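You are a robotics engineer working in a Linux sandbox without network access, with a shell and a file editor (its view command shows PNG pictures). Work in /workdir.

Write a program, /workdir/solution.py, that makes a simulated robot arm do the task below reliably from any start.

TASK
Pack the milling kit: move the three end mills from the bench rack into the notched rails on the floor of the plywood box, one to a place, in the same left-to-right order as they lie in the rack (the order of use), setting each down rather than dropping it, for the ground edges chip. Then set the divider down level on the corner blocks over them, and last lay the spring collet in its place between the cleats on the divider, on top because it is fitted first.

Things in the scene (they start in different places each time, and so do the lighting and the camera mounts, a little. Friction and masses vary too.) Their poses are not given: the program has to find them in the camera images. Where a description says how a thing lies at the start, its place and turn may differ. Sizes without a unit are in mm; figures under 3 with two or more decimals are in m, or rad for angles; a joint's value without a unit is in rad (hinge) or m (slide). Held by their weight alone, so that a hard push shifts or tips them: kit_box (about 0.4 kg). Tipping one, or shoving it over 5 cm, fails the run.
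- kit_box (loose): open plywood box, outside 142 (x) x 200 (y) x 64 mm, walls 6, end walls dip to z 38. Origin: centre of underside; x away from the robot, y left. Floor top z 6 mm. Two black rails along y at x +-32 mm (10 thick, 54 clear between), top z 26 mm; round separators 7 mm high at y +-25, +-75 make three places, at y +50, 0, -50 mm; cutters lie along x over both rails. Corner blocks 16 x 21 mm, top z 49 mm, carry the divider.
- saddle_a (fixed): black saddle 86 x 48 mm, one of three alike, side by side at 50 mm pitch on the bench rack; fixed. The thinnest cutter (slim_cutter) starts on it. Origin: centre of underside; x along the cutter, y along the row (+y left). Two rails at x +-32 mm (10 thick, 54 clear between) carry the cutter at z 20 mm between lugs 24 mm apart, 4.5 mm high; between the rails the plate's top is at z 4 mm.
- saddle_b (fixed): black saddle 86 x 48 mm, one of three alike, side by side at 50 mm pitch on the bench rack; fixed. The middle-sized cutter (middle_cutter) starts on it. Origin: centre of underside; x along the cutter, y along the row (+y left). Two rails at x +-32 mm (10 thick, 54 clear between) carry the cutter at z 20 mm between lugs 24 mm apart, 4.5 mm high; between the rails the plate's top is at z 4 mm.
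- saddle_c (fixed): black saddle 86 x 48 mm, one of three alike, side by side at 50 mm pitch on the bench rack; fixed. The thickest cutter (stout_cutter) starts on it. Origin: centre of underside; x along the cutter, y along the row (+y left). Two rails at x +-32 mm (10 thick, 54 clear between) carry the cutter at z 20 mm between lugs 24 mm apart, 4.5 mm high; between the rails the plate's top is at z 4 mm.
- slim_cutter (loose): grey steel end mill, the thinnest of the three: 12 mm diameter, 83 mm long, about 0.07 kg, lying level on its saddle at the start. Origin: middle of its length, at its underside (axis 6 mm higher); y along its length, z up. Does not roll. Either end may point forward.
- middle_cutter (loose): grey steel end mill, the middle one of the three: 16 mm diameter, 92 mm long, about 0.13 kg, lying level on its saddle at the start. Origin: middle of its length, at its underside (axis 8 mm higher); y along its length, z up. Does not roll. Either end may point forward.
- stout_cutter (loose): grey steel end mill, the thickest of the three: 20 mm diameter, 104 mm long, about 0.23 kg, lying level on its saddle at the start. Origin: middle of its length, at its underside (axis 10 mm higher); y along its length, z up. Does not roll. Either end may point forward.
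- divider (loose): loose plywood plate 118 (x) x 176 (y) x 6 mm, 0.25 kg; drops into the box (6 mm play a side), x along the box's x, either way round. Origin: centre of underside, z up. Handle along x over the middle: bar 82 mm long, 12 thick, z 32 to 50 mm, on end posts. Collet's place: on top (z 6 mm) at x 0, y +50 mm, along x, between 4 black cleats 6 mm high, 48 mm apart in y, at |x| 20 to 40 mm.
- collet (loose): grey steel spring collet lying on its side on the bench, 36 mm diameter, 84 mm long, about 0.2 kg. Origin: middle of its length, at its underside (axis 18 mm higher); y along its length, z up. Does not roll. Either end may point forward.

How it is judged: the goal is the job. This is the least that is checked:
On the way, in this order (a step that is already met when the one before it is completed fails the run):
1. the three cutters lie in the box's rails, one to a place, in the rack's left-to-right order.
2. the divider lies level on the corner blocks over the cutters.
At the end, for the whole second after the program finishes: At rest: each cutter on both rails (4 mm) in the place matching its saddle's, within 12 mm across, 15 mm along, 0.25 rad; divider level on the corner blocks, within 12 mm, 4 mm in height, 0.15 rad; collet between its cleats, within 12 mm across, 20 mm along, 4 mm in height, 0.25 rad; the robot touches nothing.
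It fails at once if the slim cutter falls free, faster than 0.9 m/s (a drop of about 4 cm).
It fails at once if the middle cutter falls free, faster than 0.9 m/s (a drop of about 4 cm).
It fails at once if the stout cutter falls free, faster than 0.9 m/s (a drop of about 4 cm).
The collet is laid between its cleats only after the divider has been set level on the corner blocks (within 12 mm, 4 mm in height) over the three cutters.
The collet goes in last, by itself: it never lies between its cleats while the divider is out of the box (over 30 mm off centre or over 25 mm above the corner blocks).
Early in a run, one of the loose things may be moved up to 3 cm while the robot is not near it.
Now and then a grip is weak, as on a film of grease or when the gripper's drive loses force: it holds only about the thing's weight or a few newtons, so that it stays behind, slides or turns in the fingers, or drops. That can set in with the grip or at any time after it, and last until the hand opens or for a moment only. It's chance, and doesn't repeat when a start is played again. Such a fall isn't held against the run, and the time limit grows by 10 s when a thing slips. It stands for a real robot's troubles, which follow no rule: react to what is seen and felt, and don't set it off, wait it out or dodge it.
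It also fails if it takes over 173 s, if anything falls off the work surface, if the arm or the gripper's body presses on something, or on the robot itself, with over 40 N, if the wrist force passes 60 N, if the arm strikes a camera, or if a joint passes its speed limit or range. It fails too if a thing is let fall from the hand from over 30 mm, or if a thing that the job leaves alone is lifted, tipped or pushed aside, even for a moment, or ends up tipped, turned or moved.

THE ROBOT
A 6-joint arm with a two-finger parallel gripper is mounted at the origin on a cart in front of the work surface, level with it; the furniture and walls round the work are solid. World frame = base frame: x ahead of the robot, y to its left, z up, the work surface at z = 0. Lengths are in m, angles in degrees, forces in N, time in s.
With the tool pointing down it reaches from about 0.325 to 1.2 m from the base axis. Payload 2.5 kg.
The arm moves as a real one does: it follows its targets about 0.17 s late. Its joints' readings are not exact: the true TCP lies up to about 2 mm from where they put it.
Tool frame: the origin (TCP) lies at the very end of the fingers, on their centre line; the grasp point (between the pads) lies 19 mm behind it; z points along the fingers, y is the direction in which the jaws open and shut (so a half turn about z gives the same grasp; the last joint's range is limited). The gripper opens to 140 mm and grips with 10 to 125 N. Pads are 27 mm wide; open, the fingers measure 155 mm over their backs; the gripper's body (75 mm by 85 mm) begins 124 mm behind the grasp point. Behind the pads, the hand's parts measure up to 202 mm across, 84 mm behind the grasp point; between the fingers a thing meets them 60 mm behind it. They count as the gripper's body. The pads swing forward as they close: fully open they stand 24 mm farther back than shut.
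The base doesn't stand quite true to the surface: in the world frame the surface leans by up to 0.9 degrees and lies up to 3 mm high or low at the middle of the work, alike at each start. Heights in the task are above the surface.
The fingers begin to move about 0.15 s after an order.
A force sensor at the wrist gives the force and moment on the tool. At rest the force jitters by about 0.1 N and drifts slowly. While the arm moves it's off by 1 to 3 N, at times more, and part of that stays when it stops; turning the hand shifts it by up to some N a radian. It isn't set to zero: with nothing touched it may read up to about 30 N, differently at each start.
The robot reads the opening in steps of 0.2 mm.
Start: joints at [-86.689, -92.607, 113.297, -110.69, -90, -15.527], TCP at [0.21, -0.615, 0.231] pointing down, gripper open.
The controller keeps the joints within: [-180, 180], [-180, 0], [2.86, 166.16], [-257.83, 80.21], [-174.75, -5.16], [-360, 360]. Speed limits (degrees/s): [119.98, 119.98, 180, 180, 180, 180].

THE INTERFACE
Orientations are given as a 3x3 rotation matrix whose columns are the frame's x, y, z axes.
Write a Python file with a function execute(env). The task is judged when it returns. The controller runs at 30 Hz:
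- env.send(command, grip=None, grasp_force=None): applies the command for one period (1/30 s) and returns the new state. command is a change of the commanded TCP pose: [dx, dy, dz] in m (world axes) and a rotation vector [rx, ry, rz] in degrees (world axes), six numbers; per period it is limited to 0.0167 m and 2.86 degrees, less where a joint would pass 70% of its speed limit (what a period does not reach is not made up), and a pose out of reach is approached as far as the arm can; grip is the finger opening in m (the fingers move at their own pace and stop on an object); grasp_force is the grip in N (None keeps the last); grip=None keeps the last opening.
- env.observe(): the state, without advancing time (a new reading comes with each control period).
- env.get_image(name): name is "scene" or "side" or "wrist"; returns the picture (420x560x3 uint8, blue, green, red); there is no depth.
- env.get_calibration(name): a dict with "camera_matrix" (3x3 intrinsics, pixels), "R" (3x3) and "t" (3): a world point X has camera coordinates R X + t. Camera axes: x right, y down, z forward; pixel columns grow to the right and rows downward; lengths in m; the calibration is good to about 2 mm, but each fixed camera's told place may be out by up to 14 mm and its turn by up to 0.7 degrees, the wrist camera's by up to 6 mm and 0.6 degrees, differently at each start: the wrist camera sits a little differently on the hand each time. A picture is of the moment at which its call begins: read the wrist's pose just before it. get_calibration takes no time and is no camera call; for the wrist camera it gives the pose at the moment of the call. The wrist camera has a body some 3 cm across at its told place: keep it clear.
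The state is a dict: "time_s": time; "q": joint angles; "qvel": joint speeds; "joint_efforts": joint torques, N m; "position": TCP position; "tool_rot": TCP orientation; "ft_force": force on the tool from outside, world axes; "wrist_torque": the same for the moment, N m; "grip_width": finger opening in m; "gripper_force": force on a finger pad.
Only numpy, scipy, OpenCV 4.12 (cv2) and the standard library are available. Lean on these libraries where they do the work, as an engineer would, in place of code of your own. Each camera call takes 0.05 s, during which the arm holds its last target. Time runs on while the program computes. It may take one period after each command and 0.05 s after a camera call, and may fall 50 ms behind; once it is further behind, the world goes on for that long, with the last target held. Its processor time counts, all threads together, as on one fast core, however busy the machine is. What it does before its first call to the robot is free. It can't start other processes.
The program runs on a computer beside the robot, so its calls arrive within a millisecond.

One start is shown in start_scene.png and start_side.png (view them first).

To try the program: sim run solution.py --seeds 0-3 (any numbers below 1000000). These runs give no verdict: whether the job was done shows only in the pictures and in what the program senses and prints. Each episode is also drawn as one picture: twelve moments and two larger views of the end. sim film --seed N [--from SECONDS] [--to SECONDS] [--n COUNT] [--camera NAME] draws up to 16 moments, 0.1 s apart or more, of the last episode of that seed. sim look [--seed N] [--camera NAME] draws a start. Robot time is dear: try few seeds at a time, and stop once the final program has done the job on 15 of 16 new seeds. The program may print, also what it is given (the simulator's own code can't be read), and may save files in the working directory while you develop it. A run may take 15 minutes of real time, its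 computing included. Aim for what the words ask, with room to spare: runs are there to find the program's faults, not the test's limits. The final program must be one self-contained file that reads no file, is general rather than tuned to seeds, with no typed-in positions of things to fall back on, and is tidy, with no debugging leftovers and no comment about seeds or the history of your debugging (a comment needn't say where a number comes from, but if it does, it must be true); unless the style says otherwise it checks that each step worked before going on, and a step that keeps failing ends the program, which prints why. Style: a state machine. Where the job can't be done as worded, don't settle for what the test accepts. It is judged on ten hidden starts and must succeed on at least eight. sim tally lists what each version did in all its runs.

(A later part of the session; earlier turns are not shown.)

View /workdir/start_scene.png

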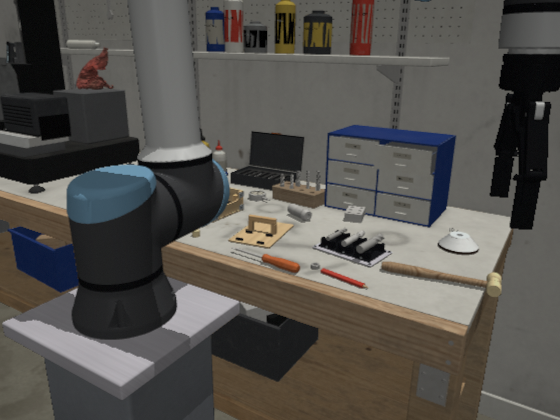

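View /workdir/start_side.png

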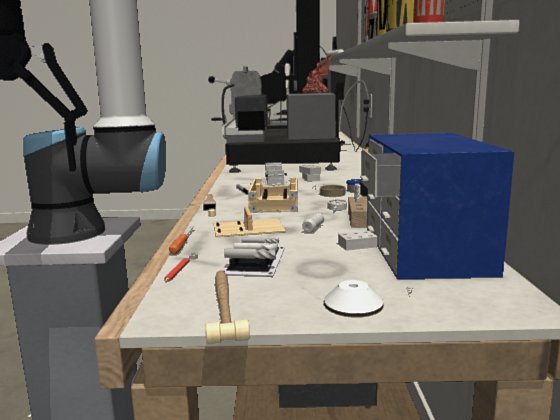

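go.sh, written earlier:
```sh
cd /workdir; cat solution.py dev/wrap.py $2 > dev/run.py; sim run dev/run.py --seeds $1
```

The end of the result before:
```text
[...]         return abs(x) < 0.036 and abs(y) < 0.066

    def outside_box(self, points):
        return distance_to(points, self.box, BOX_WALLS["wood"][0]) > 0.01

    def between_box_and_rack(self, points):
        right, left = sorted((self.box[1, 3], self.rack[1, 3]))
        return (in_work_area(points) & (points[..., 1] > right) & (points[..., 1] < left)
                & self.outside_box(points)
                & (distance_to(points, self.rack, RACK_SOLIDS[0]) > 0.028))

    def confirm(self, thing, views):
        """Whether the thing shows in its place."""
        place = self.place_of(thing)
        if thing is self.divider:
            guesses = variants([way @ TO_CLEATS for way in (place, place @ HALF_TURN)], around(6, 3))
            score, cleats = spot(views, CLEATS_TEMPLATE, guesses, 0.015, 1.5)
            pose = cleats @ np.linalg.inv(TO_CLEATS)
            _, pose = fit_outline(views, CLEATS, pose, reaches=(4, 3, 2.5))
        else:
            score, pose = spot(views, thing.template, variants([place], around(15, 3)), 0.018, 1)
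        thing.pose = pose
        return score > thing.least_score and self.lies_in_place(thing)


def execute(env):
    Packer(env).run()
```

```bash
cd /workdir && sed -n 336,600p solution.py
```

```bash
cd /workdir && sed -n 600,812p solution.py; cat dev/h2.py
```

```text

def spot(views, template, guesses, radius, pixel, allowed=None):
    """Slide a template about each guessed pose, in its own plane. Returns (score, pose)."""
    kernel, steps, size = template.kernel(pixel), int(radius / pixel / MM), pixel * MM
    nx, ny = kernel.shape[1] // 2 + steps, kernel.shape[0] // 2 + steps
    grid = np.array([[size, 0, -nx * size], [0, size, -ny * size], [0, 0, 0], [0, 0, 1]])
    slide = np.arange(-steps, steps + 1) * size
    shifts = np.dstack([*np.meshgrid(slide, slide), np.zeros((len(slide), len(slide)))])
    best = (-np.inf, guesses[0])
    for guess in guesses:
        total, count = 0, 0
        for view in views:
            homography = view.projection @ guess @ template.plane @ grid
            maps, seen = template.maps(view, lambda image, h=homography: cv2.warpPerspective(
                image, h, (2 * nx + 1, 2 * ny + 1),
                flags=cv2.INTER_LINEAR | cv2.WARP_INVERSE_MAP), pixel)
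            total, count = total + maps, count + seen
        scores = cv2.matchTemplate(total / np.maximum(count, 1)[..., None], kernel, cv2.TM_CCORR)
        if allowed is not None:
            scores[~allowed(apply(guess, shifts))] = -np.inf
        peak = np.unravel_index(scores.argmax(), scores.shape)
        if scores[peak] > best[0]:
            best = (float(scores[peak]), guess @ frame(shifts[peak]))
    return best


def around(span, step):
    return np.arange(-span, span + step / 2, step)


def variants(poses, yaw=(0,), height=(0,), pitch=(0,)):
    """Every combination of a turn about the vertical, a rise (mm) and a pitch (degrees)."""
    return [pitched(nudged(pose, (0, 0, h * MM, 0, 0, np.radians(a))), np.radians(b))
            for pose, a, h, b in itertools.product(poses, yaw, height, pitch)]


def outline(view, parts, pose, spacing=5):
    """Points on the joint outline of convex parts, with their outward normals in the picture."""
    points, normals, owners, hulls = [], [], [], []
    for index, corners in enumerate(parts):
        pixels = view.project(apply(pose, corners))
        start = cv2.convexHull(pixels.astype(np.float32), returnPoints=False)[:, 0]
        end = np.roll(start, -1)
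        sides = pixels[end] - pixels[start]
        lengths = np.linalg.norm(sides, axis=1)
        outward = np.c_[sides[:, 1], -sides[:, 0]] / lengths[:, None]
        hulls.append((outward, (outward * pixels[start]).sum(1)))
        marks = np.r_[0, np.cumsum(lengths)]
        along = np.arange(spacing / 2, marks[-1], spacing)
        side = np.searchsorted(marks, along) - 1
        share = ((along - marks[side]) / lengths[side])[:, None]
        points.append(corners[start[side]] * (1 - share) + corners[end[side]] * share)
        normals.append(outward[side])
        owners.append(np.full(len(side), index))
    points, normals, owners = map(np.concatenate, (points, normals, owners))
    pixels = view.project(apply(pose, points))
    keep = map_coordinates(view.seen, pixels.T[::-1], order=0) > 0
    for index, (outward, offsets) in enumerate(hulls):
        keep &= (owners == index) | (((pixels + normals) @ outward.T - offsets).max(1) > 0)
    return points[keep], normals[keep]


def find_edges(channel, pixels, normals, reach):
    """The steepest outward fall of a channel along each normal, and whether there is one."""
    offsets = np.arange(-reach - 1, reach + 1.01, 0.5)
    lines = pixels[:, None] + offsets[None, :, None] * normals[:, None]
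    profile = map_coordinates(channel, [lines[..., 1], lines[..., 0]], order=1, mode="nearest")
    fall = profile[:, :-2] - profile[:, 2:]
    rows, peak = np.arange(len(pixels)), fall.argmax(1)
    inner = peak.clip(1, fall.shape[1] - 2)
    before, top, after = (fall[rows, inner + k] for k in (-1, 0, 1))
    bend = np.minimum(before - 2 * top + after, -1e-6)
    shift = offsets[inner + 1] + 0.25 * (before - after) / bend
    return pixels + shift[:, None] * normals, (peak == inner) & (top > 0.08)


def fit_outline(views, shape, guess, height_spread=0.005, tilt_spread=0.001, reaches=(10, 5, 2.5)):
    """Refine a pose on the pictures' edges. Returns (share of the outline found, pose)."""
    spread = np.array([0.05, 0.05, height_spread, tilt_spread, tilt_spread, 0.3])
    step = np.zeros(6)
    for reach in reaches:
        pose, matches, expected = nudged(guess, step), [], 0
        for view, (material, parts) in itertools.product(views, shape.items()):
            points, normals = outline(view, parts, pose)
            edges, found = find_edges(view.channels[material][reach == reaches[-1]],
                                      view.project(apply(pose, points)), normals, reach)
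            matches.append((view, points[found], normals[found], edges[found]))
            expected += len(points)

        def gaps(trial, matches=matches):
            moved = nudged(guess, trial)
            return np.concatenate([((view.project(apply(moved, points)) - edges) * normals).sum(1)
                                   for view, points, normals, edges in matches] + [trial / spread])

        def loss(squares):      # Cauchy for the edges, plain squares for the six priors
            robust = np.array([np.log1p(squares), 1 / (1 + squares), -1 / (1 + squares) ** 2])
            robust[:, -6:] = squares[-6:], np.ones(6), np.zeros(6)
            return robust

        result = least_squares(gaps, step, loss=loss, f_scale=reach / 4, x_scale="jac", max_nfev=12)
        step = result.x
    return (np.abs(result.fun[:-6]) < 1.2).sum() / max(expected, 1), nudged(guess, step)


def calibrate_mount(views, told):
    """Shift and roll the camera's told mount until the open fingertips fit the pictures."""
    view = views[0]
    fingers = -np.max([v.grey for v in views], axis=0)
    half, z = view.opening / 2, -pad_setback(view.opening)
    ends = [(13.5 * MM, s * (half + y * MM), z) for s in SIDES for y in np.linspace(2, 5.5, 8)]
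    faces = [(x * MM, s * half, z) for s in SIDES for x in np.linspace(-10, 10, 12)]
    points = np.array(ends + faces)
    normals = np.array([(0.0, -1.0)] * len(ends) + [(-np.sign(p[1]), 0.0) for p in faces])

    def project(trial):
        rays = apply(np.linalg.inv(nudged(told, (*trial[:3], 0, 0, trial[3]))), points)
        rays = rays @ view.matrix.T
        return rays[:, :2] / rays[:, 2:]

    # Start from the whole-picture shift at which the most edge contrast lines up.
    def contrast(shift):
        pixels = project(np.zeros(4)) + shift
        inside, outside = (map_coordinates(fingers, (pixels + k * normals).T[::-1], order=1)
                           for k in (-3, 3))
        return (inside - outside).sum()

    shift = np.array(max(itertools.product(range(-24, 25, 2), repeat=2), key=contrast))
    step = np.zeros(4)
    for reach in (8, 4, 2.5):
        edges, found = find_edges(fingers, project(step) + shift, normals, reach)
        result = least_squares(
            lambda trial: np.r_[((project(trial) - edges) * normals).sum(1)[found], trial / 0.02],
            step, loss="soft_l1", x_scale="jac")
        step, shift = result.x, 0
    if found.mean() < 0.7 or np.abs(step[:3]).max() > 0.012:
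        raise Setback("the fingertips do not show where they should")
    return nudged(told, (*step[:3], 0, 0, step[3]))


# ---------------------------------------------------------------- the arm

class Setback(Exception):
    """A step did not work."""


class Arm:
    """Smooth moves, guarded moves and the gripper. Watches a held thing all the time."""

    def __init__(self, env):
        self.env = env
        self.state = env.observe()
        self.target = self.pose
        self.opening = FULL_OPEN
        self.held_width, self.empty_load = None, self.load
        told = env.get_calibration("wrist")
        self.matrix = np.array(told["camera_matrix"])
        self.mount = np.linalg.inv(frame(told["t"], rot=told["R"]) @ self.pose)
        self.tint = 1.0

    @property
    def pose(self):
        return frame(self.state["position"], rot=self.state["tool_rot"])

    @property
    def width(self):
        return self.state["grip_width"]

    @property
    def load(self):
        return np.array(self.state["ft_force"])

    def send(self, step=np.zeros(6)):
        self.state = self.env.send(np.r_[step[:3], np.degrees(step[3:])], self.opening, GRIP_FORCE)
        self.target = nudged(self.target, step)
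        if self.held_width is not None and self.width < self.held_width - 5 * MM:
            self.held_width = None
            raise Setback("it slipped out of the fingers")

    def wait(self, seconds):
        for _ in range(round(seconds * RATE)):
            self.send()

    def settle(self):
        """Let the arm and the fingers arrive, and take note of any motion that was cut short."""
        self.wait(0.27)
        for _ in range(2 * RATE):
            if self.held_width is not None or abs(self.width - self.opening) < MM:
                break
            self.send()
        lag = self.way_to(self.pose)
        if np.linalg.norm(lag[:3]) > 2 * MM or np.linalg.norm(lag[3:]) > 0.012:
            self.wait(0.4)
            self.target = self.pose

    def way_to(self, goal):
        turn = Rotation.from_matrix(goal[:3, :3] @ self.target[:3, :3].T).as_rotvec()
        return np.r_[goal[:3, 3] - self.target[:3, 3], turn]

    def move(self, goal, speed=SPEED, guarded=False):
        way, start = self.way_to(goal), self.load
        distance = np.linalg.norm(way[:3])
        if distance < 0.1 * MM and np.linalg.norm(way[3:]) < 1e-3:
            return
        seconds = max(np.pi / 2 * distance / speed, 2.2 * np.sqrt(distance), 0.2,
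                      np.pi / 2 * np.degrees(np.linalg.norm(way[3:])) / TURN_SPEED)
        progress = (1 - np.cos(np.linspace(0, np.pi, int(seconds * RATE) + 2))) / 2
        for share in np.diff(progress):
            self.send(way * share)
            if guarded and np.linalg.norm(self.load - start) > BUMP_FORCE:
                self.halt()
                raise Setback("bumped into something")

    def travel(self, goal, height):
        """Go to the goal, passing no lower than the height on the way."""
        if self.target[2, 3] < height - 2 * MM:
            self.move(at_height(self.target, height))
        above = at_height(goal, max(height, goal[2, 3]))
        if abs(yaw_of(goal) - yaw_of(self.target)) > 0.95 * np.pi:      # do not wind the wrist up
            halfway = (above[:3, 3] + self.target[:3, 3]) / 2
            self.move(frame(halfway, (yaw_of(goal) + yaw_of(self.target)) / 2) @ POINT_DOWN)
        self.move(above)
        self.move(goal)

    def halt(self):
        """Pull the target back to where the lagging arm is now."""
        here = self.pose
        for _ in range(10):
            way = self.way_to(here)
            periods = max(1.0, np.linalg.norm(way[:3]) / 0.010, np.linalg.norm(way[3:]) / 0.03)
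            self.send(way / periods)

    def feel(self, goal, fastest, limit=TOUCH_FORCE):
        """Creep to the goal, ever slower, until something pushes up. Returns whether it did."""
        self.settle()
        start, spare = self.load, 6
        while spare:
            way = self.way_to(goal)
            left = np.linalg.norm(way[:3])
            stride = np.clip(0.85 * left, TOUCH_SPEED, fastest) / RATE
            self.send(way * stride / max(left, stride))
            spare -= left < stride
            if self.load[2] - start[2] > limit:
                self.halt()
                return True
        return False

    def give_way(self, shift=np.zeros(3)):
        """One period's shift, yielding to any load beyond the empty hand's. Returns that load."""
        excess = self.load - self.empty_load
        strain = np.linalg.norm(excess)
        self.send(np.r_[shift + excess * COMPLIANCE * (strain > 5.0), np.zeros(3)])
        return strain

    def close_on(self, width):
        """Close gently, in case the thing is stuck and cannot come to the middle."""
        self.empty_load = self.load
        openings = np.arange(width + 7 * MM, width - 2 * MM, -CLOSING_SPEED / RATE)
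        for opening in [openings[0]] * 2 + list(openings) + [0.0] * 12:
            self.opening = opening
            self.give_way()

    def ease(self, shift, limit):
        """Shift a held thing slowly and yieldingly. Returns whether the load kept in the limit."""
        count = int(np.linalg.norm(shift) / EASE_SPEED * RATE)
        for _ in range(count):
```

```text
        for _ in range(count):
            if self.give_way(np.array(shift) / count) > limit:
                self.halt()
                return False
        return True

    def set_fingers(self, opening):
        """Order an opening and wait until the fingers have stopped."""
        self.opening, self.held_width = opening, None
        widths = []
        while len(widths) < 3 * RATE and (len(widths) < 10 or np.ptp(widths[-5:]) > 0.3 * MM):
            self.send()
            widths.append(self.width)

    def look(self):
        self.settle()
        self.state = self.env.observe()
        tool = raised(self.pose, HEIGHT_TRIM)
        view = View(self.env.get_image("wrist"), self.matrix, tool, self.width)
        view.develop(self.mount, self.tint)
        return view


# ---------------------------------------------------------------- the job

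@dataclass(eq=False)
class Thing:
    """A thing to pack. A rod's pose is at the middle of its axis, with x along it."""
    name: str
    width: float                    # between the fingers
    template: Template
    solids: list
    least_score: float              # a poorer match of the template is something else
    place_y: float = 0.0
    pose: np.ndarray = None
    strayed: bool = False           # it may lie anywhere near its pose, and not level
    packed: bool = False
    setbacks: int = 0


def rod(name, diameter, length, template=None, least_score=1.15):
    r, half = diameter / 2, length / 2
    return Thing(name, diameter * MM, template or rod_template(diameter, length),
                 [block((-half, half), (-r, r), (-r, r))], least_score)


class State(Enum):
    SURVEY = auto()
    CHOOSE = auto()
    LOCATE = auto()
    PICK = auto()
    CARRY = auto()
    PLACE = auto()
    CHECK = auto()
    RECOVER = auto()
    DONE = auto()
    FAILED = auto()


class Packer:
    """The state machine: one method for each state, which returns the next state."""

    def __init__(self, env):
        self.arm = Arm(env)
        self.cutters = [rod("slim cutter", 12, 83), rod("middle cutter", 16, 92),
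                        rod("stout cutter", 20, 104)]
        self.divider = Thing("divider", 12 * MM, DIVIDER_TEMPLATE, DIVIDER_SOLIDS, 1.0)
        self.collet = rod("collet", 36, 84, COLLET_TEMPLATE, least_score=0.95)
        self.box = self.rack = self.thing = self.in_hand = self.trouble = None
        self.bench_points, self.first_views, self.rack_views = {}, [], []

    @property
    def things(self):
        return [*self.cutters, self.divider, self.collet]

    def run(self):
        steps = {State.SURVEY: self.survey, State.CHOOSE: self.choose, State.LOCATE: self.locate,
                 State.PICK: self.pick, State.CARRY: self.carry, State.PLACE: self.place,
                 State.CHECK: self.check, State.RECOVER: self.recover}
        state = State.SURVEY
        while state in steps:
            try:
                state = steps[state]()
            except Setback as setback:
                state = self.note(state, setback)
        self.report("the kit is packed" if state is State.DONE else f"giving up: {self.trouble}")

    def report(self, text):
        print(f"{self.arm.state['time_s']:6.1f} s  {text}")

    def note(self, state, setback):
        self.trouble = f"{state.name} {self.thing.name if self.thing else 'the bench'}: {setback}"
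        self.report(self.trouble)
        if self.thing is None:
            return State.FAILED
        self.thing.setbacks += 1
        return State.FAILED if self.thing.setbacks > MAX_SETBACKS else State.RECOVER

    # ------------------------------------------------------------ states

    def survey(self):
        """Photograph the bench, calibrate the camera and find everything."""
        views = self.first_views = self.look_over_bench()
        self.arm.mount = calibrate_mount(views, self.arm.mount)
        self.arm.tint = max(view.bench_tint() for view in views)
        for view in views:
            view.develop(self.arm.mount, self.arm.tint)

        def find(name, template, span, least_score, allowed=None):
            guesses = variants([WORK_MIDDLE], around(span, 8))
            score, pose = spot(views, template, guesses, WORK_Y[1], 5, allowed)
            if score < least_score:
                raise Setback(f"no {name} in sight")
            return pose

        self.box = find("box", BOX_TEMPLATE, 40, 1.5)
        self.rack = find("rack", RACK_TEMPLATE, 40, 0.5)
        self.divider.pose = find("divider", DIVIDER_TEMPLATE, 180, 1.2, self.outside_box)
        # A first guess only, from single pictures: the collet may be moved between two.
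        guesses = variants([raised(WORK_MIDDLE, self.collet.width / 2)], around(90, 7.5))
        matches = [spot([view], COLLET_TEMPLATE, guesses, 0.3, 2.5, self.between_box_and_rack)
                   for view in views]
        self.collet.pose = max(matches, key=lambda match: match[0])[1]
        self.read_rack()
        return State.CHOOSE

    def choose(self):
        waiting = [thing for thing in self.things if not thing.packed]
        if not waiting:
            return State.DONE
        self.thing = waiting[0]
        return State.LOCATE

    def locate(self):
        """Measure the thing from close up: it may have been moved, or have fallen."""
        thing = self.thing
        if thing is self.divider and thing.strayed:
            self.search_divider()
        elif thing is self.divider:
            self.locate_divider()
        elif thing.strayed:
            self.search_rod(thing)
        else:
            self.locate_rod(thing)
        if thing.strayed and self.lies_in_place(thing):
            self.report(f"{thing.name} is found in its place")
            thing.packed, thing.strayed = True, False
            return State.CHOOSE
        return State.PICK

    def pick(self):
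        arm, thing = self.arm, self.thing
        grip, opening = self.plan_grip(thing)
        depth = HANDLE_DEPTH if thing is self.divider else ROD_DEPTH
        hand = grip @ POINT_DOWN @ frame((0, 0, depth + pad_setback(thing.width)))
        arm.opening = opening
        arm.travel(hand @ frame((0, 0, -0.065)), self.kit_top() + 0.02)
        if not thing.strayed and thing is not self.collet:      # nothing else lies close by
            arm.settle()
            arm.move(hand @ frame((0, 0, -0.005)), 0.1, guarded=True)
        # The pads swing forward as they close: feel that there is room for that beneath them.
        room = pad_setback(opening) - pad_setback(thing.width) + 1.5 * MM
        arm.feel(hand @ frame((0, 0, room)), REACH_SPEED)
        arm.move(arm.target @ frame((0, 0, -room)))
        if (np.linalg.inv(grip) @ arm.target)[2, 3] > 2 * MM:
            raise Setback("the fingers met something on the way down")
        arm.close_on(thing.width)
        if abs(arm.width + PAD_GIVE - thing.width) > 2 * MM:
            raise Setback(f"the fingers closed to {arm.width / MM:.0f} mm")
        arm.held_width = arm.width
        # The jaws centre the thing and square it to themselves.
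        relative = np.linalg.inv(grip) @ thing.pose
        square = nudged(np.eye(4), (0, 0, 0, np.arctan2(relative[1, 2], relative[2, 2]), 0, 0))
        x, _, z = (np.linalg.inv(arm.pose) @ grip)[:3, 3]
        self.in_hand = frame((x, 0, z)) @ POINT_DOWN @ square @ relative
        return State.CARRY

    def carry(self):
        """Bring the thing over its place, with a fresh look at the box unless it blocks the view."""
        arm, thing = self.arm, self.thing
        height = self.kit_top() + (0.065 if thing is self.divider else 0.04)
        if not arm.ease((0, 0, 0.005), BUMP_FORCE):
            to_open_bench = np.sign(WORK_MIDDLE[0, 3] - arm.pose[0, 3])
            arm.ease((0.025 * to_open_bench, 0, 0), PULL_FORCE)
            raise Setback("it was caught on something")
        arm.move(raised(arm.target, 0.015), 0.05, guarded=True)
        if thing is not self.divider:
            arm.travel(self.view_pose(self.box, max(height, 0.115), back=0.06), height)
            self.find_box([arm.look()])
        arm.travel(at_height(self.hand_at_place(), height), height)
        return State.PLACE

    def place(self):
        """Lower the thing until it rests, and only then let go."""
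        arm, thing = self.arm, self.thing
        hand = self.hand_at_place()
        arm.move(raised(hand, 0.045), 0.08, guarded=True)
        if not arm.feel(raised(hand, -0.008), CREEP_SPEED):
            # Past its resting height with no push: a weak grip has let it ride up the pads.
            self.report(f"{thing.name} gave way in the fingers as it was set down")
        if arm.pose[2, 3] > hand[2, 3] + 6 * MM:
            # It has slid or turned in the fingers: pressing on brings it level.
            arm.feel(hand, TOUCH_SPEED, SEAT_FORCE)
        thing.pose, thing.strayed, self.in_hand = arm.pose @ self.in_hand, False, None
        arm.set_fingers(arm.held_width + 0.014)
        arm.move(at_height(arm.target, self.kit_top() + 0.01), 0.2)
        return State.CHECK

    def check(self):
        """See that the thing lies in its place, and that the cutters beside it still do."""
        thing = self.thing
        views = self.look_at(self.box)
        self.find_box(views)

def hook(P,env):
    P.choose=lambda:(setattr(P,'thing',P.divider),State.LOCATE)[1]
    def carry():
        a=P.arm;x0=a.pose[:3,3].copy()
        def drive(F,sec,yawrate=lambda t:0,name=''):
            pk=0
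            for i in range(int(sec*30)):
                t=i/30;ex=a.load-a.empty_load;pk=max(pk,np.linalg.norm(ex))
                a.send(np.r_[(np.array(F(t))+ex)*1e-5,0,0,yawrate(t)/30])
                if a.pose[0,3]<x0[0]-.025: break
            print(name,np.round((a.pose[:3,3]-x0)*1e3,1),'yaw %.1f'%np.degrees(yaw_of(a.pose)),np.round(a.load-a.empty_load),'peak %.0f'%pk,a.width)
        drive(lambda t:(-42,0,0),2.5,name='pull42')
        drive(lambda t:(-30,0,15),2,name='pull+up')
        drive(lambda t:(-30,0,-20),2,name='pull+down')
        for k in range(2):
          for sgn in (1,-1): drive(lambda t:(-32,28*sgn,0),1.3,lambda t:-sgn*.06,name='rock%d'%sgn)
        return State.DONE
    P.carry=carry
```

```bash
cd /workdir && python3 - <<'E'
s=open('solution.py').read()
s=s.replace("""        scores = cv2.matchTemplate(total / np.maximum(count, 1)[..., None], kernel, cv2.TM_CCORR)
""","""        mean = total[..., :kernel.shape[2]] / np.maximum(count, 1)[..., None]
        scores = cv2.matchTemplate(mean, kernel, cv2.TM_CCORR)
""")
open('solution.py','w').write(s)
E
awk 'length>101' solution.py; bash dev/go.sh 300-301; bash dev/go.sh 305 dev/h2.py
```

```text
seed 300: ran (129.9 s, 3.3 s of it while the program computed)
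  peaks (forces smoothed over 0.04 s; joint_speed as a share of its limit): {'wrist_N': 10.7, 'joint_speed': 0.66}
  printed:
      29.1 s  middle cutter is packed
      49.3 s  stout cutter is packed
      70.6 s  slim cutter is packed
      79.8 s  CARRY divider: it slipped out of the fingers
     106.6 s  divider is packed
     128.6 s  collet is packed
     128.6 s  the kit is packed
    log r20497_1
seed 301: ran (107.04 s, 2.58 s of it while the program computed)
  peaks (forces smoothed over 0.04 s; joint_speed as a share of its limit): {'wrist_N': 13.52, 'joint_speed': 0.54}
  printed:
      27.8 s  slim cutter is packed
      46.6 s  stout cutter is packed
      66.2 s  middle cutter is packed
      83.3 s  divider is packed
     105.7 s  collet is packed
     105.7 s  the kit is packed
    log r19619_1
seed 300 drawn, picture: /workdir/pics/film_68_300.png
seed 301 drawn, picture: /workdir/pics/film_68_301.png
2 run
seed 305: ran (20.88 s, 2.13 s of it while the program computed)
  peaks (forces smoothed over 0.04 s; joint_speed as a share of its limit): {'wrist_N': 28.31, 'joint_speed': 0.43}
  printed:
    pull42 [-25.2   0.3  -1.5] yaw -81.6 [ 0. -0. -2.] peak 21 0.010992
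    pull+up [-25.6   0.3  -1.5] yaw -81.6 [-0. -0. -2.] peak 2 0.010992
    pull+down [-26.    0.3  -1.6] yaw -81.6 [-0.  0. -2.] peak 2 0.010992
    rock1 [-26.4   0.3  -1.6] yaw -81.6 [-0.  0. -2.] peak 2 0.010992
    rock-1 [-26.8   0.3  -1.6] yaw -81.6 [-0.  0. -2.] peak 2 0.010992
    rock1 [-27.2   0.4  -1.7] yaw -81.6 [-0.  1. -2.] peak 2 0.010992
    rock-1 [-27.5   0.4  -1.7] yaw -81.6 [-0.  0. -2.] peak 2 0.010992
      19.6 s  the kit is packed
    log r28170_1
seed 305 drawn, picture: /workdir/pics/film_69_305.png
1 run
```

View /workdir/pics/film_69_305.png

```bash
cd /workdir && ls pics | grep _305; ls -t data | head; cat dev/tr.py; cat dev/go.sh; grep -l "caught" data/*.log
```

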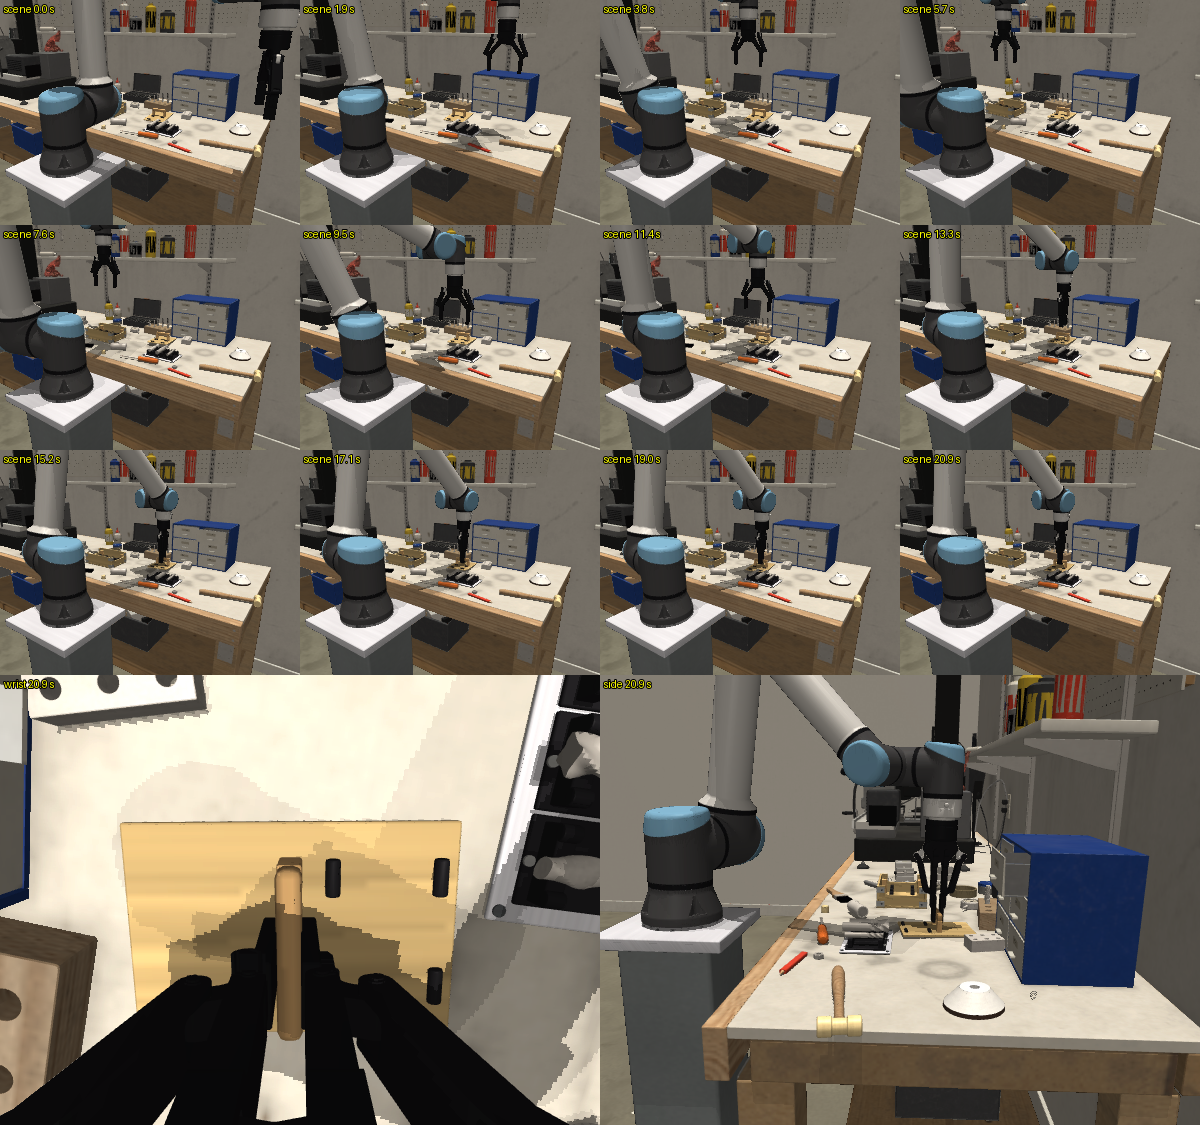

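```text
film_63_305.png
film_66_305.png
film_69_305.png
r28170_1.log
r28170_1.pkl
r20497_1.log
r20497_1.pkl
r19619_1.log
r19619_1.pkl
r28170_0.log
r28170_0.pkl
r20497_0.log
r20497_0.pkl
import pickle,numpy as np,sys
np.set_printoptions(precision=2,suppress=True,linewidth=170,threshold=99999)
tr=pickle.load(open(f'/workdir/data/{sys.argv[1]}.pkl','rb'))['tr']
for w in sys.argv[2:]:
    a,b,st=map(float,w.split(','))
    m=tr[(tr[:,0]>a)&(tr[:,0]<b)][::int(st)];print(np.c_[m[:,0],m[:,1:4]*1e3,m[:,4:10],m[:,10]*1e3,m[:,11]]);print()
cd /workdir; cat solution.py dev/wrap.py $2 > dev/run.py; sim run dev/run.py --seeds $1
data/r25432_1.log
```

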